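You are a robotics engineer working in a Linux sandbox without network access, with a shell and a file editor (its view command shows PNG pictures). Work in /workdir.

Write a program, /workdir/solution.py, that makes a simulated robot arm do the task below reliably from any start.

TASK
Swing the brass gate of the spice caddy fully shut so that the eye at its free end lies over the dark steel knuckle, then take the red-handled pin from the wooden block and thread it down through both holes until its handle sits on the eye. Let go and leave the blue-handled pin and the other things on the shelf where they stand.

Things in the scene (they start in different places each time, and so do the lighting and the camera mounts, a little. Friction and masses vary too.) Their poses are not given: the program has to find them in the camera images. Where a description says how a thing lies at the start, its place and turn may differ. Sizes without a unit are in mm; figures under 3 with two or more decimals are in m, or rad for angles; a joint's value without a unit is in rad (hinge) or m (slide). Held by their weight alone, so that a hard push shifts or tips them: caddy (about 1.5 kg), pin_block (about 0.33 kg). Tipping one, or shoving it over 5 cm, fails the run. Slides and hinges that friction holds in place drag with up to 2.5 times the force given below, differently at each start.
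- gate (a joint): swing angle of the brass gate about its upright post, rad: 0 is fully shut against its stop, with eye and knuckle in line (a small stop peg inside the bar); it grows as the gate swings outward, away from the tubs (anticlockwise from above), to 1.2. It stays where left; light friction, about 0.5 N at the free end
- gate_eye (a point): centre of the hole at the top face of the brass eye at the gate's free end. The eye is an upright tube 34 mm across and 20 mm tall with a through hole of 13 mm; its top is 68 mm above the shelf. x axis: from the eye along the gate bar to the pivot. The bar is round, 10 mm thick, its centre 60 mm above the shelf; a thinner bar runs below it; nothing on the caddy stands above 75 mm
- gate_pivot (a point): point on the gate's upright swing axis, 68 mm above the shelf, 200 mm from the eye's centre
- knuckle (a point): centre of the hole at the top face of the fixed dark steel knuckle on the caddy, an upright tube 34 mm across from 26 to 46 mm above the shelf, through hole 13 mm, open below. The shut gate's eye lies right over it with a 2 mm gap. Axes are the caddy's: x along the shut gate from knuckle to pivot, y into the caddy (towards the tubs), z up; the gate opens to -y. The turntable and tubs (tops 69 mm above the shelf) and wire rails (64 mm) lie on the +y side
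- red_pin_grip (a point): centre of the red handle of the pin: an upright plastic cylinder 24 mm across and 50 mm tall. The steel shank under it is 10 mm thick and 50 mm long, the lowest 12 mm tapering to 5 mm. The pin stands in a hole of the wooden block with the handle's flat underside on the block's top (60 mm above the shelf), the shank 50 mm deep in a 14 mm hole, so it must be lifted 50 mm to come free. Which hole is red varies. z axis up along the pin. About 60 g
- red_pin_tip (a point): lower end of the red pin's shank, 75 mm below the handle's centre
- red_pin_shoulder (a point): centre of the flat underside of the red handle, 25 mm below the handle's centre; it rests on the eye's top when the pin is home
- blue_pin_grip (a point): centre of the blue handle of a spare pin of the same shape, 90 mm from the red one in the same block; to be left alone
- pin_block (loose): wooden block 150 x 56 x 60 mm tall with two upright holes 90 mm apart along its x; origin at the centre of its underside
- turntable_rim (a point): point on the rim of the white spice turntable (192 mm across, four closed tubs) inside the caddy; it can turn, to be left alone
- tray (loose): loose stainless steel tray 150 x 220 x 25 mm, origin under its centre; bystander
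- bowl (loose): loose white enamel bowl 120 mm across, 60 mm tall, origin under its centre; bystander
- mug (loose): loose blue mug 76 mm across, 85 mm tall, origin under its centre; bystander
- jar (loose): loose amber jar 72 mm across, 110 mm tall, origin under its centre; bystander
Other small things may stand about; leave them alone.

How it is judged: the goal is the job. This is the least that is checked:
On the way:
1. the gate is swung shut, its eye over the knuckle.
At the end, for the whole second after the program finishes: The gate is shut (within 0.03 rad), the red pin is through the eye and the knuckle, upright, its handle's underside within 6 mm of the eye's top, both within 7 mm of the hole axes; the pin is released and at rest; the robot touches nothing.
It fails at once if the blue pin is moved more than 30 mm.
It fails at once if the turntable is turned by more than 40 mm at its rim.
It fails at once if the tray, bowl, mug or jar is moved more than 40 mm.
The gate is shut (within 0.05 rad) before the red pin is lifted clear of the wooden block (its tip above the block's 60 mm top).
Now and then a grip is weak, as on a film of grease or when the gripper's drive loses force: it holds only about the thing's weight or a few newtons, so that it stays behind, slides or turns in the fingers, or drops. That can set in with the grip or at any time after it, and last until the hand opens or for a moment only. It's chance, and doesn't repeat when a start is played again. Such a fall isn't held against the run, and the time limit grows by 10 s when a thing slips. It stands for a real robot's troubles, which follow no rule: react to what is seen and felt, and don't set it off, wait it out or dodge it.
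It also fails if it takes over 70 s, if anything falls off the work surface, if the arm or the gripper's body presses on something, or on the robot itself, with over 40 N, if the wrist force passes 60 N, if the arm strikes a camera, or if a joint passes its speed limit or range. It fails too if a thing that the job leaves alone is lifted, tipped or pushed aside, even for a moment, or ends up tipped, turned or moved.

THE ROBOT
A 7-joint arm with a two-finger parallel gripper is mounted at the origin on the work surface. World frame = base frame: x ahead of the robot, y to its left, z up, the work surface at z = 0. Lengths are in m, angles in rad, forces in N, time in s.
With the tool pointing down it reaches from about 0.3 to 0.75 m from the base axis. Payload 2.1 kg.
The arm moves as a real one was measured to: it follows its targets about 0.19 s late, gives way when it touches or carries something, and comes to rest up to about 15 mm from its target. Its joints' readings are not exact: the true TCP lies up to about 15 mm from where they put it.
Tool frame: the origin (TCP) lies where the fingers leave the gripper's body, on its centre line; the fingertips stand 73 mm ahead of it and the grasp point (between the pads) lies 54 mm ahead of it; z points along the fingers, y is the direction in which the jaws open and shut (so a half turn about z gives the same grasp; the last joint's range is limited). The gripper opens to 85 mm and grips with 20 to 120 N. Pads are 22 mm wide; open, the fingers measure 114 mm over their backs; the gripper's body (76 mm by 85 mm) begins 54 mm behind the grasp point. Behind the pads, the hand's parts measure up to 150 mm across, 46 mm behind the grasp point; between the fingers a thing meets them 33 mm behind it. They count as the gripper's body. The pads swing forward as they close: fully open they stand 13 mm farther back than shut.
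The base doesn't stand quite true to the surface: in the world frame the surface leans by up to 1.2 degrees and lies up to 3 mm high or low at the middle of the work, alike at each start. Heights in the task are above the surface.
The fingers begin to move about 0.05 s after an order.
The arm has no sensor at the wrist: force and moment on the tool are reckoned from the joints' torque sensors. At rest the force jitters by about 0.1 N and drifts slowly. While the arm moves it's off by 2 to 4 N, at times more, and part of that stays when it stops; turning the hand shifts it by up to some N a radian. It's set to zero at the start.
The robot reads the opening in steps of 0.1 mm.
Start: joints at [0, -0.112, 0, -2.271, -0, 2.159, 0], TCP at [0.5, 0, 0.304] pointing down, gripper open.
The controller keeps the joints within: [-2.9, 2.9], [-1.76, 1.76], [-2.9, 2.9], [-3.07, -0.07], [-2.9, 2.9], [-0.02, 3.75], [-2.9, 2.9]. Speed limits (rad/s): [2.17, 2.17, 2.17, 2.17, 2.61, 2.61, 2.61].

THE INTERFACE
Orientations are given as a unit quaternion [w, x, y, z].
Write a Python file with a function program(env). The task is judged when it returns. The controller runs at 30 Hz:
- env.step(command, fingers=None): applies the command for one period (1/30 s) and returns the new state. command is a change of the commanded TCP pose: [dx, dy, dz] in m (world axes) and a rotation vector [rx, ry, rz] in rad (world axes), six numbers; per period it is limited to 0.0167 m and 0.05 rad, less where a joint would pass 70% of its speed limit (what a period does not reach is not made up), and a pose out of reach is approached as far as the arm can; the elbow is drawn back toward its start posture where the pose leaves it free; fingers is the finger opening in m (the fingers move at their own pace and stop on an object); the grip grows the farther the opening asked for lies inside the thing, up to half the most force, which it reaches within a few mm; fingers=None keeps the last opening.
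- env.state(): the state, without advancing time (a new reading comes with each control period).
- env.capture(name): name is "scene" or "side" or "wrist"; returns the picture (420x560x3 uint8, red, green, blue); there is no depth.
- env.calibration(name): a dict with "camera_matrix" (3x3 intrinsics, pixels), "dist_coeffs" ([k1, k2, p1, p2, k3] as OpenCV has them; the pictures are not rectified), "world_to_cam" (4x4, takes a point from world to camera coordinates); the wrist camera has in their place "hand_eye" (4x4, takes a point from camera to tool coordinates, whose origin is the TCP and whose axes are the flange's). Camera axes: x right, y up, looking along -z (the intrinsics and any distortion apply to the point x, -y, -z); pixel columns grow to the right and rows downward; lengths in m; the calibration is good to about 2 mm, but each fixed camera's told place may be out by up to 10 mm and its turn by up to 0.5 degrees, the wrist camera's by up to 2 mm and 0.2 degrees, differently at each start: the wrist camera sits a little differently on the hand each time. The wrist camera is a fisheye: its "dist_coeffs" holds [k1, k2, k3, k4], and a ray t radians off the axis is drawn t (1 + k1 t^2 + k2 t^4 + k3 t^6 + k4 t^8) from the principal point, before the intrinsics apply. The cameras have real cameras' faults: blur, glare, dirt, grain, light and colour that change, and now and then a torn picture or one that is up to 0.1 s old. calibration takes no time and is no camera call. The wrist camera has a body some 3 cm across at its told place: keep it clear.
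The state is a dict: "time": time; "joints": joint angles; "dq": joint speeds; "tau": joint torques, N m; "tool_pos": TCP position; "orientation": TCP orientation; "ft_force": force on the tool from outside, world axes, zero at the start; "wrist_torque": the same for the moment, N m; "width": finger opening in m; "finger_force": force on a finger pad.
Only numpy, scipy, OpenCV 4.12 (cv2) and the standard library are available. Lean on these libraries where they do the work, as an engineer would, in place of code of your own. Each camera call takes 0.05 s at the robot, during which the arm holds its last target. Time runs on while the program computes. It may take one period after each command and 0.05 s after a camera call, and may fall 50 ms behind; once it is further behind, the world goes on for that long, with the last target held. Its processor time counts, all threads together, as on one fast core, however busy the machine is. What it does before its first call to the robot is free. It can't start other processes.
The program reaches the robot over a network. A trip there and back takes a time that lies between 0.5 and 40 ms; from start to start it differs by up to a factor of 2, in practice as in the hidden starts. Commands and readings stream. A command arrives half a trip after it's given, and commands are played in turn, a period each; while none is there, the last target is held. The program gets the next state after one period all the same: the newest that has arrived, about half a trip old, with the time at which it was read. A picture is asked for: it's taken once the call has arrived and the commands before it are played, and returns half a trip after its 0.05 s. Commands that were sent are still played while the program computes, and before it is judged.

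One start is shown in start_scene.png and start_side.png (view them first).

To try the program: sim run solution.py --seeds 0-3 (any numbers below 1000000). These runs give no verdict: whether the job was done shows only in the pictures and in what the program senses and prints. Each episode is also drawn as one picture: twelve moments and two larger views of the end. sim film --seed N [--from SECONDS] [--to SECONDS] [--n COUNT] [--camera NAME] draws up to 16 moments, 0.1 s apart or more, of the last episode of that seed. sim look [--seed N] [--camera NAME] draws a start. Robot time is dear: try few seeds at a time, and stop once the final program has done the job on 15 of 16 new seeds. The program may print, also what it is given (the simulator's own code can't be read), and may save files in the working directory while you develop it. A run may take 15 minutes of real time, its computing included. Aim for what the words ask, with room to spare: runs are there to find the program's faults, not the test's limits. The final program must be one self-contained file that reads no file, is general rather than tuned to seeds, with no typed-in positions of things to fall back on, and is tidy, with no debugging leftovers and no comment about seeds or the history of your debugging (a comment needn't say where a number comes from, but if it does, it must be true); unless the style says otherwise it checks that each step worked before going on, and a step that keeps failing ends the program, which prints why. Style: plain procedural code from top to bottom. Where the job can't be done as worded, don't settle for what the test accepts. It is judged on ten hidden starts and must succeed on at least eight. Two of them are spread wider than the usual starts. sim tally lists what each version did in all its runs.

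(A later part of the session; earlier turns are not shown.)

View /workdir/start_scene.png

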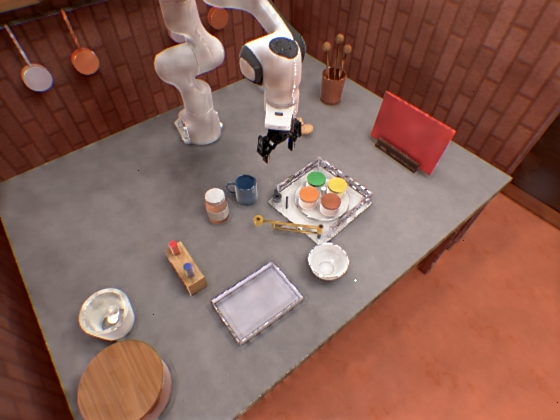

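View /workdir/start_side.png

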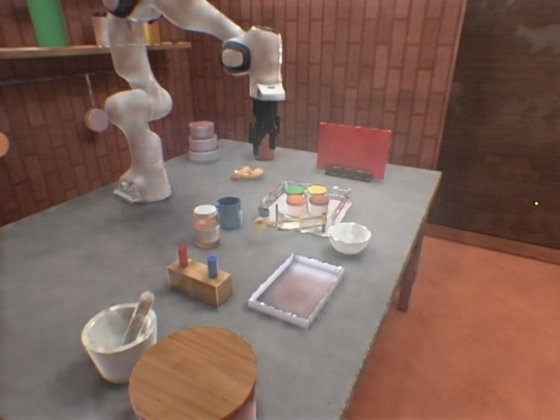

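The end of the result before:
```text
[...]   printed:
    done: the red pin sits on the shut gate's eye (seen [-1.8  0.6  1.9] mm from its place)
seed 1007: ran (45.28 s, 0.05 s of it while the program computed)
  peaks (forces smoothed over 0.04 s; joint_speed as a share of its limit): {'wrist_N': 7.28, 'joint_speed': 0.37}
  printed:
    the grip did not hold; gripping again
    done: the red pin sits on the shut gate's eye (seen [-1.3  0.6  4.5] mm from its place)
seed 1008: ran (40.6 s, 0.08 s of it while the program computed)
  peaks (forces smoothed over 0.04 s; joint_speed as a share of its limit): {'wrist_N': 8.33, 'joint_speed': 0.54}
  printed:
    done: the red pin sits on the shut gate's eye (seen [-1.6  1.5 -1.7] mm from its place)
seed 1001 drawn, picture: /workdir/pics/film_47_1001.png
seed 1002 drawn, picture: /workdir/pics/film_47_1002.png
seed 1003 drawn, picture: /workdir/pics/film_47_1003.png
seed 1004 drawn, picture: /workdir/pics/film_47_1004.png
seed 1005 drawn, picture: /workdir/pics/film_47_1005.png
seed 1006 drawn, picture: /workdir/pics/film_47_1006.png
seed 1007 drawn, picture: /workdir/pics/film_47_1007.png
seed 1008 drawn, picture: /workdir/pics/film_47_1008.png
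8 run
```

```bash
cd /workdir; sim run solution.py --seeds 1009-1016; python - <<'E'
import cv2,glob,numpy as np
A=[];B=[]
for s in range(1001,1017):
    im=cv2.imread(glob.glob(f'pics/film_*_{s}.png')[0])
    a=cv2.resize(im[780:1040,720:1060],None,fx=1.45,fy=1.45,interpolation=cv2.INTER_CUBIC); cv2.putText(a,str(s),(5,20),0,.7,(0,255,0),2); A.append(a)
    f,l=im[0:225,0:300],im[450:675,900:1200]
    g=lambda x:cv2.cvtColor(x,cv2.COLOR_BGR2GRAY)
    B.append(cv2.resize(np.dstack([g(l),g(l),g(f)])[55:200,45:235],None,fx=2.6,fy=2.6,interpolation=cv2.INTER_CUBIC))
for T,n in ((A,'m.png'),(B,'m2.png')): cv2.imwrite(n,np.vstack([np.hstack(T[i:i+4]) for i in range(0,16,4)]))
E
```

View /workdir/m.png

View /workdir/m2.png

```text
seed 1009: ran (38.09 s)
  peaks (forces smoothed over 0.04 s; joint_speed as a share of its limit): {'wrist_N': 7.34, 'joint_speed': 0.58}
  printed:
    done: the red pin sits on the shut gate's eye (seen [-0.4  0.8 -1.4] mm from its place)
seed 1010: ran (37.68 s, 0.06 s of it while the program computed)
  peaks (forces smoothed over 0.04 s; joint_speed as a share of its limit): {'wrist_N': 7.66, 'joint_speed': 0.45}
  printed:
    done: the red pin sits on the shut gate's eye (seen [-1.9  2.4  0.6] mm from its place)
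seed 1011: ran (46.6 s, 0.13 s of it while the program computed)
  peaks (forces smoothed over 0.04 s; joint_speed as a share of its limit): {'wrist_N': 8.34, 'joint_speed': 0.4}
  printed:
    done: the red pin sits on the shut gate's eye (seen [-1.4  1.8  2.7] mm from its place)
seed 1012: ran (37.83 s, 0.14 s of it while the program computed)
  peaks (forces smoothed over 0.04 s; joint_speed as a share of its limit): {'wrist_N': 8.11, 'joint_speed': 0.37}
  printed:
    done: the red pin sits on the shut gate's eye (seen [-1.8  1.1  1.3] mm from its place)
seed 1013: ran (48.82 s, 0.06 s of it while the program computed)
  peaks (forces smoothed over 0.04 s; joint_speed as a share of its limit): {'wrist_N': 6.07, 'joint_speed': 0.37}
  printed:
    the gate was not seen shut; trying again
    done: the red pin sits on the shut gate's eye (seen [-0.1 -0.  -1.2] mm from its place)
seed 1014: ran (39.51 s, 0.07 s of it while the program computed)
  peaks (forces smoothed over 0.04 s; joint_speed as a share of its limit): {'wrist_N': 7.14, 'joint_speed': 0.41}
  printed:
    done: the red pin sits on the shut gate's eye (seen [-0.6  0.3  1.4] mm from its place)
seed 1015: ran (37.5 s, 0.07 s of it while the program computed)
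  peaks (forces smoothed over 0.04 s; joint_speed as a share of its limit): {'wrist_N': 6.61, 'joint_speed': 0.44}
  printed:
    done: the red pin sits on the shut gate's eye (seen [-0.3  0.4  0.2] mm from its place)
seed 1016: ran (55.55 s, 0.1 s of it while the program computed)
  peaks (forces smoothed over 0.04 s; joint_speed as a share of its limit): {'wrist_N': 10.75, 'joint_speed': 0.41}
  printed:
    the gate was not seen shut; trying again
    the grip did not hold; gripping again
    done: the red pin sits on the shut gate's eye (seen [ 0.3 -0.4  0.1] mm from its place)
seed 1009 drawn, picture: /workdir/pics/film_55_1009.png
seed 1010 drawn, picture: /workdir/pics/film_55_1010.png
seed 1011 drawn, picture: /workdir/pics/film_55_1011.png
seed 1012 drawn, picture: /workdir/pics/film_55_1012.png
seed 1013 drawn, picture: /workdir/pics/film_55_1013.png
seed 1014 drawn, picture: /workdir/pics/film_55_1014.png
seed 1015 drawn, picture: /workdir/pics/film_55_1015.png
seed 1016 drawn, picture: /workdir/pics/film_55_1016.png
8 run
```

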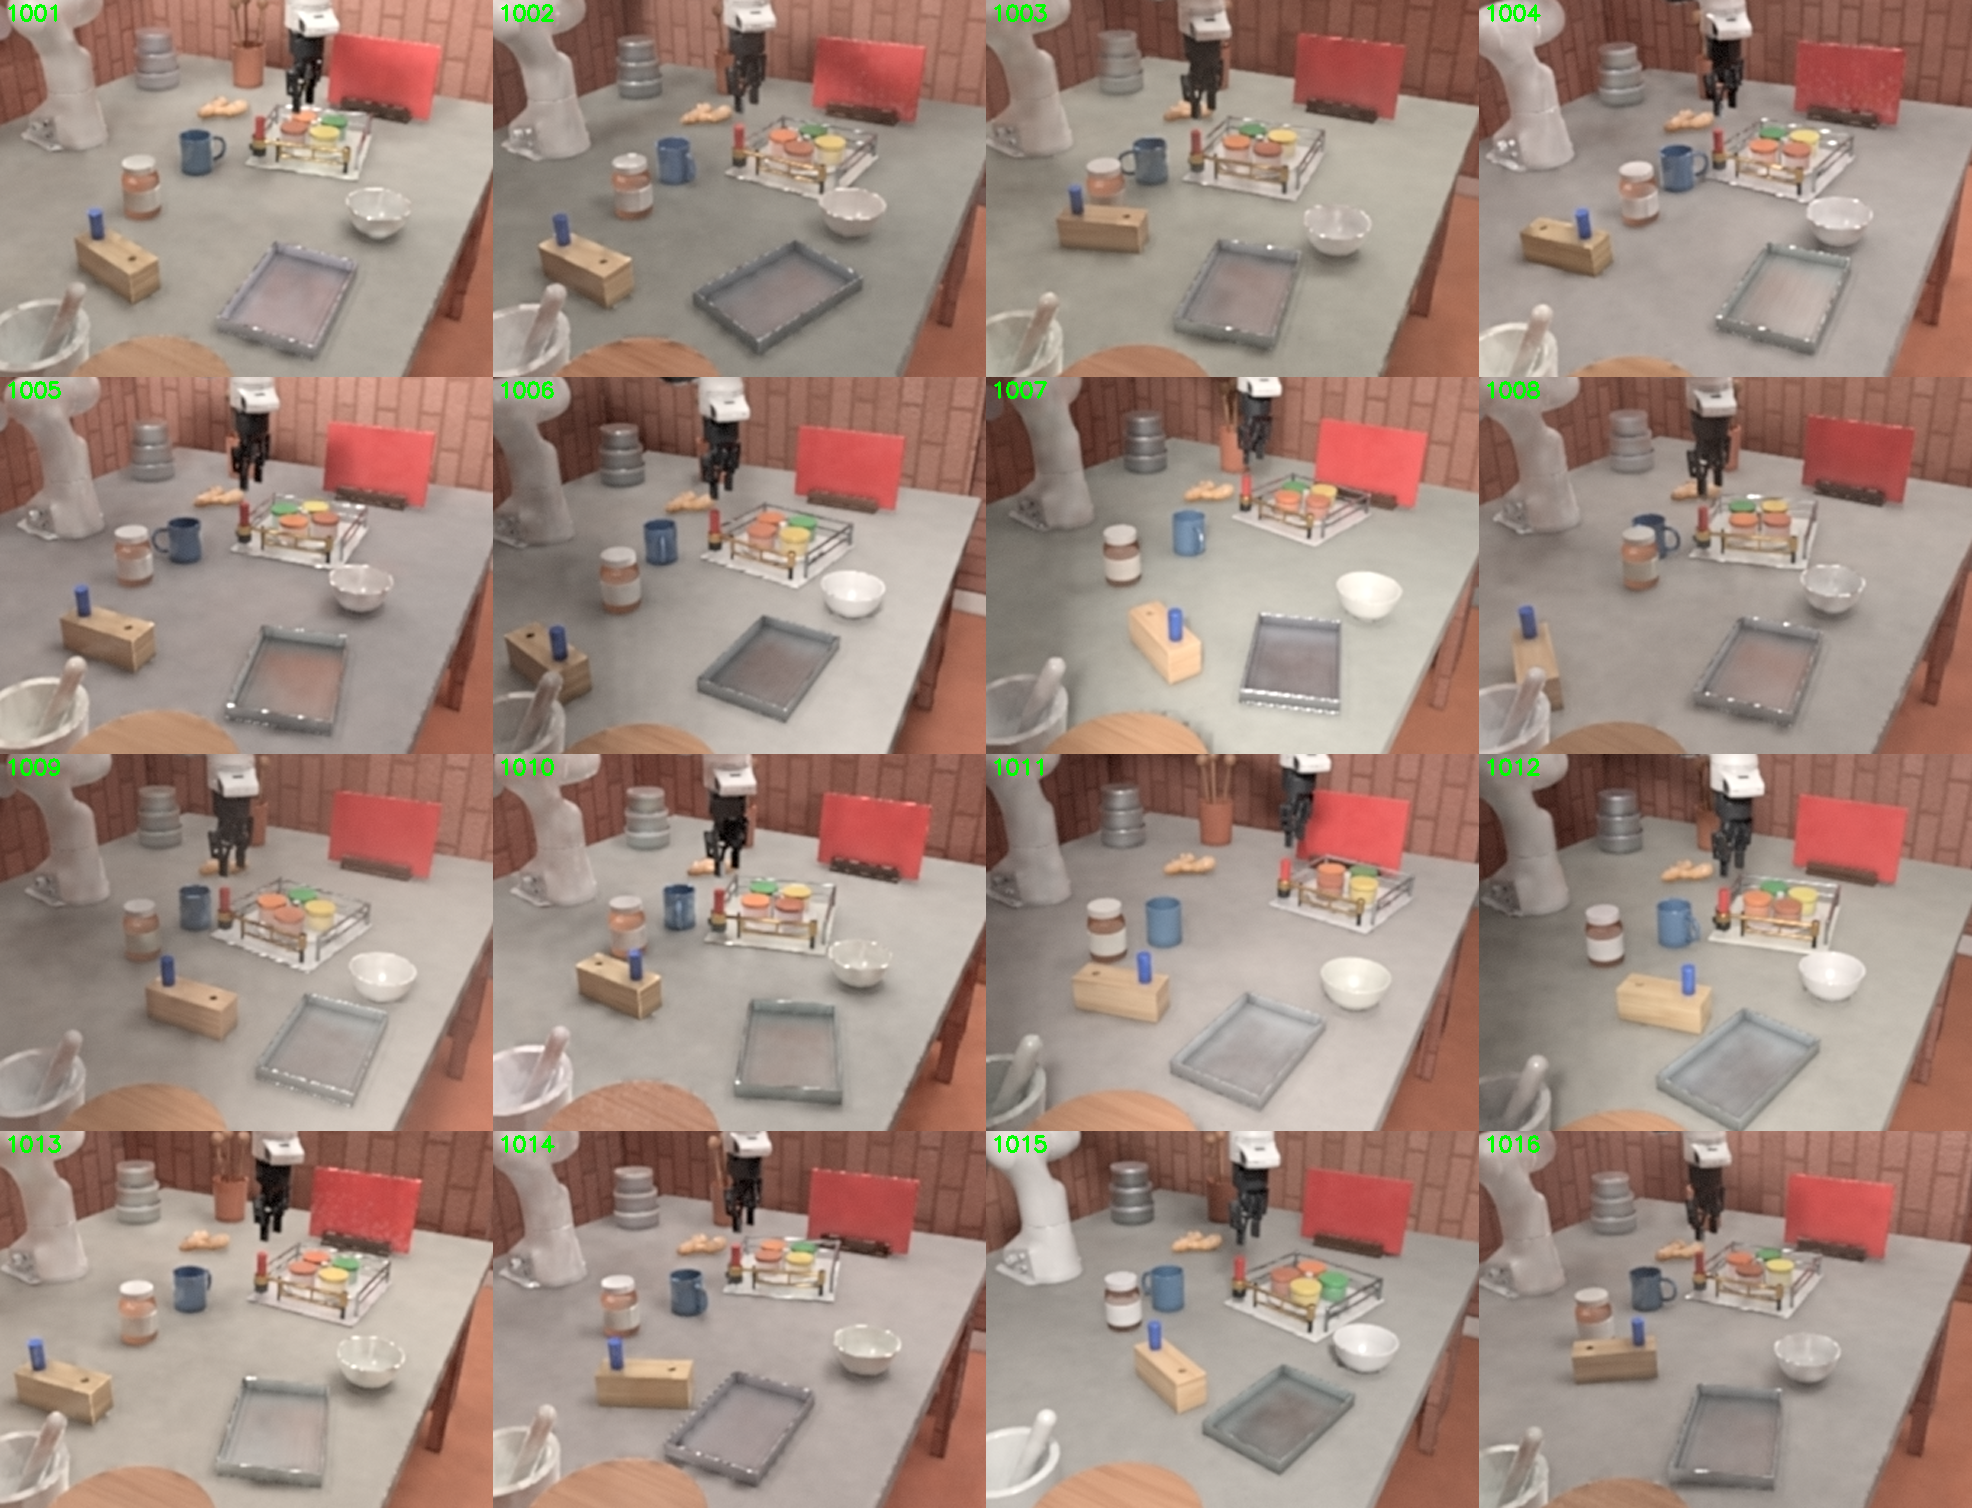

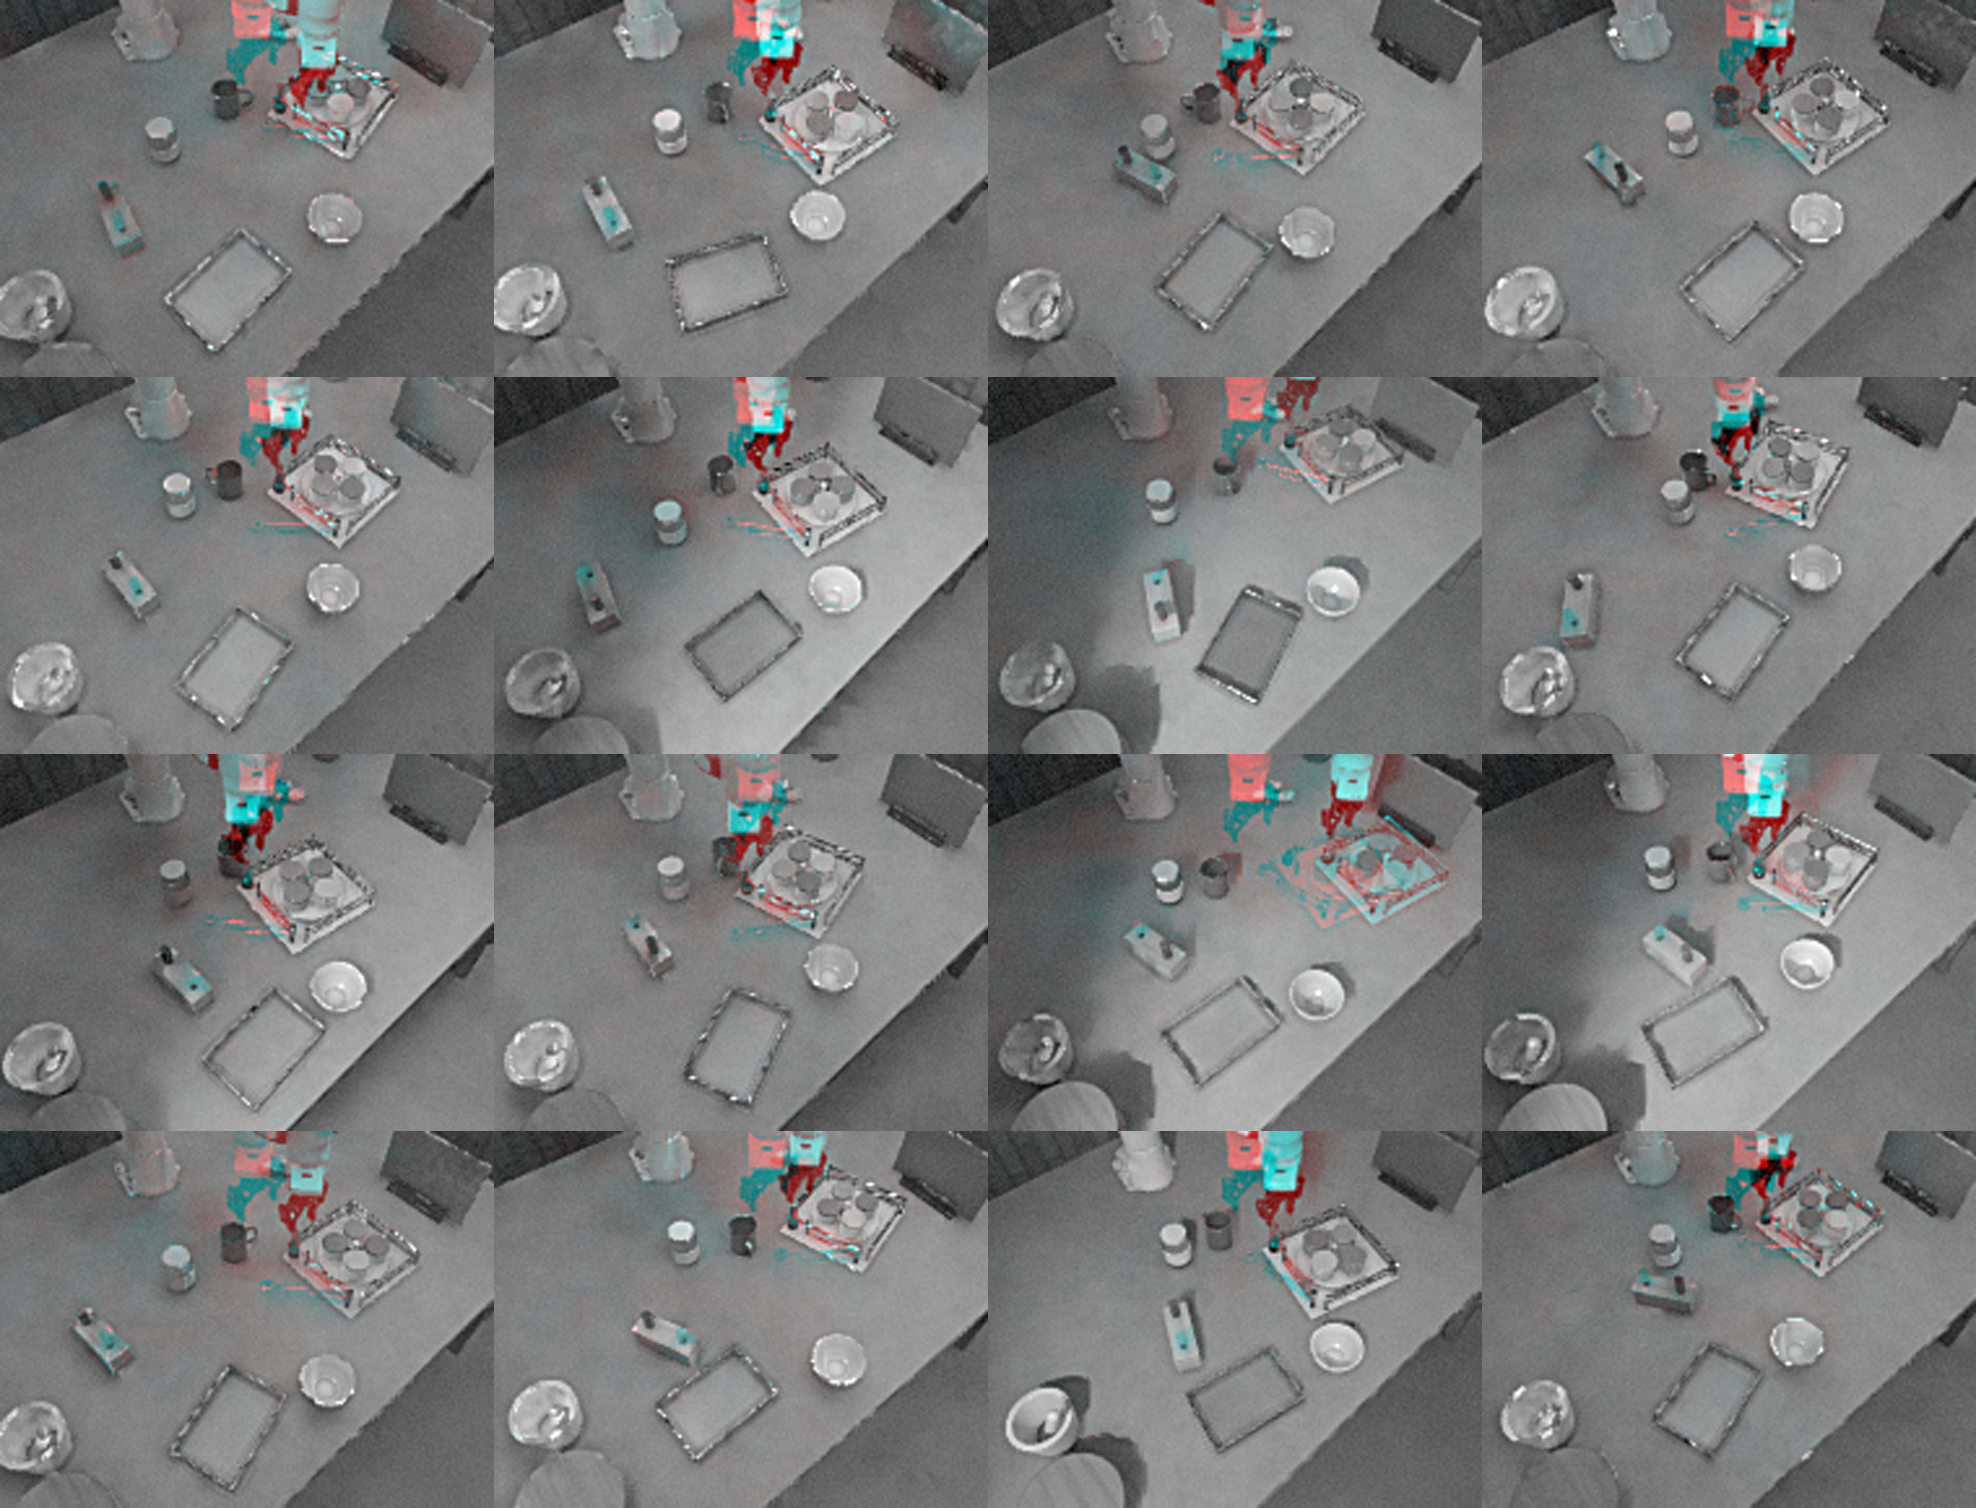

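```bash
cd /workdir; cp solution.py v1.txt; cat dev.py - > probe.py <<'E'
def _program(env):
    shut_gate(connect(env))
E
sim run probe.py --seeds 1011,1013,1016
```

View /workdir/pics/film_55_1011.png

```text
seed 1011: ran (17.07 s, 0.06 s of it while the program computed)
  peaks (forces smoothed over 0.04 s; joint_speed as a share of its limit): {'wrist_N': 2.19, 'joint_speed': 0.35}
  printed:
    d/run_348541.pkl
      eye? [0.4883 0.0443 0.068 ] 60 1726 0.76 0.93
    eye [0.4899 0.0459 0.07  ]
    knuckle [0.4916 0.1367 0.0453] [0.6864 0.0834 0.07  ]
    radius 0.20192670777644664
    knuckle [0.4903 0.1384 0.0453] 0.6041666666666666 [0.4843 0.0812 0.0674]
    nearly 0.015502296593174758
    gap 10.225 13.5 -0.6 [-0.766  -1.1996 -0.7011]
    nudge -1.4726910166351637e-05 2.50015160582912
    gap 11.95 0.3 0.5 [-0.2279 -4.4649  0.1549]
    shut 15.7083 [0.4898 0.1383 0.0673] [0.4928 0.138  0.0702]
seed 1013: ran (27.07 s, 0.23 s of it while the program computed)
  peaks (forces smoothed over 0.04 s; joint_speed as a share of its limit): {'wrist_N': 1.91, 'joint_speed': 0.37}
  printed:
    d/run_350515.pkl
      eye? [ 0.5831 -0.0471  0.068 ] 41 2377 0.72 0.88
    eye [ 0.5824 -0.0432  0.0737]
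    knuckle [0.5322 0.0972 0.0494] [0.7303 0.0914 0.0737]
    radius 0.19819169420568125
      sight seen 0.58
      eye? [0.5361 0.0403 0.0715] 18 2339 0.73 0.54
    knuckle [0.5297 0.097  0.0494] 0.7291666666666666 None
    shut 10.3917 None None
    the gate was not seen shut; trying again
      eye? [0.5384 0.0373 0.068 ] 46 3239 0.78 0.9
    eye [0.5386 0.0388 0.0723]
      tube seen 0.63
    knuckle [0.5318 0.0949 0.0517] [0.7324 0.0879 0.0723]
    radius 0.20070012288675665
      sight seen 0.71
    knuckle [0.53   0.0958 0.0516] 0.6875 [0.5359 0.042  0.0737]
    nearly 0.03137379401680791
      sight seen 0.52
      eye? [0.5298 0.0797 0.0736] 27 2951 0.76 0.79
    gap 20.3333 16.1 -0.3 [ 1.1556 -1.8704 -0.2925]
    nudge -7.59334619638008e-05 0.6592537912274833
    gap 22.1083 -0.8 1.2 [ 0.5894 -2.8187 -1.1363]
    shut 25.7417 [0.5289 0.0966 0.0736] [0.5313 0.0967 0.0736]
seed 1016: ran (17.14 s, 0.1 s of it while the program computed)
  peaks (forces smoothed over 0.04 s; joint_speed as a share of its limit): {'wrist_N': 2.14, 'joint_speed': 0.35}
  printed:
    d/run_315168.pkl
      eye? [ 0.467  -0.0108  0.068 ] 25 1842 0.74 0.84
    eye [ 0.4687 -0.0056  0.0732]
    knuckle [0.4277 0.1076 0.0479] [0.6257 0.1184 0.0732]
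    radius 0.19827238555120177
      sight seen 0.69
    knuckle [0.4258 0.1083 0.0479] 0.7708333333333334 [0.435  0.0571 0.07  ]
    nearly 0.03935747004456598
      sight seen 0.73
    gap 10.525 11.8 -0.8 [ 1.211  -1.2715 -0.1208]
    nudge -0.00011452904049742696 -0.5758246738895667
      sight seen 0.69
    gap 12.1833 0.0 0.4 [-0.2    -1.786  -0.0513]
    shut 15.8167 [0.4254 0.1082 0.0699] [0.4275 0.108  0.0713]
seed 1011 drawn, picture: /workdir/pics/film_58_1011.png
seed 1013 drawn, picture: /workdir/pics/film_58_1013.png
seed 1016 drawn, picture: /workdir/pics/film_58_1016.png
3 run
```

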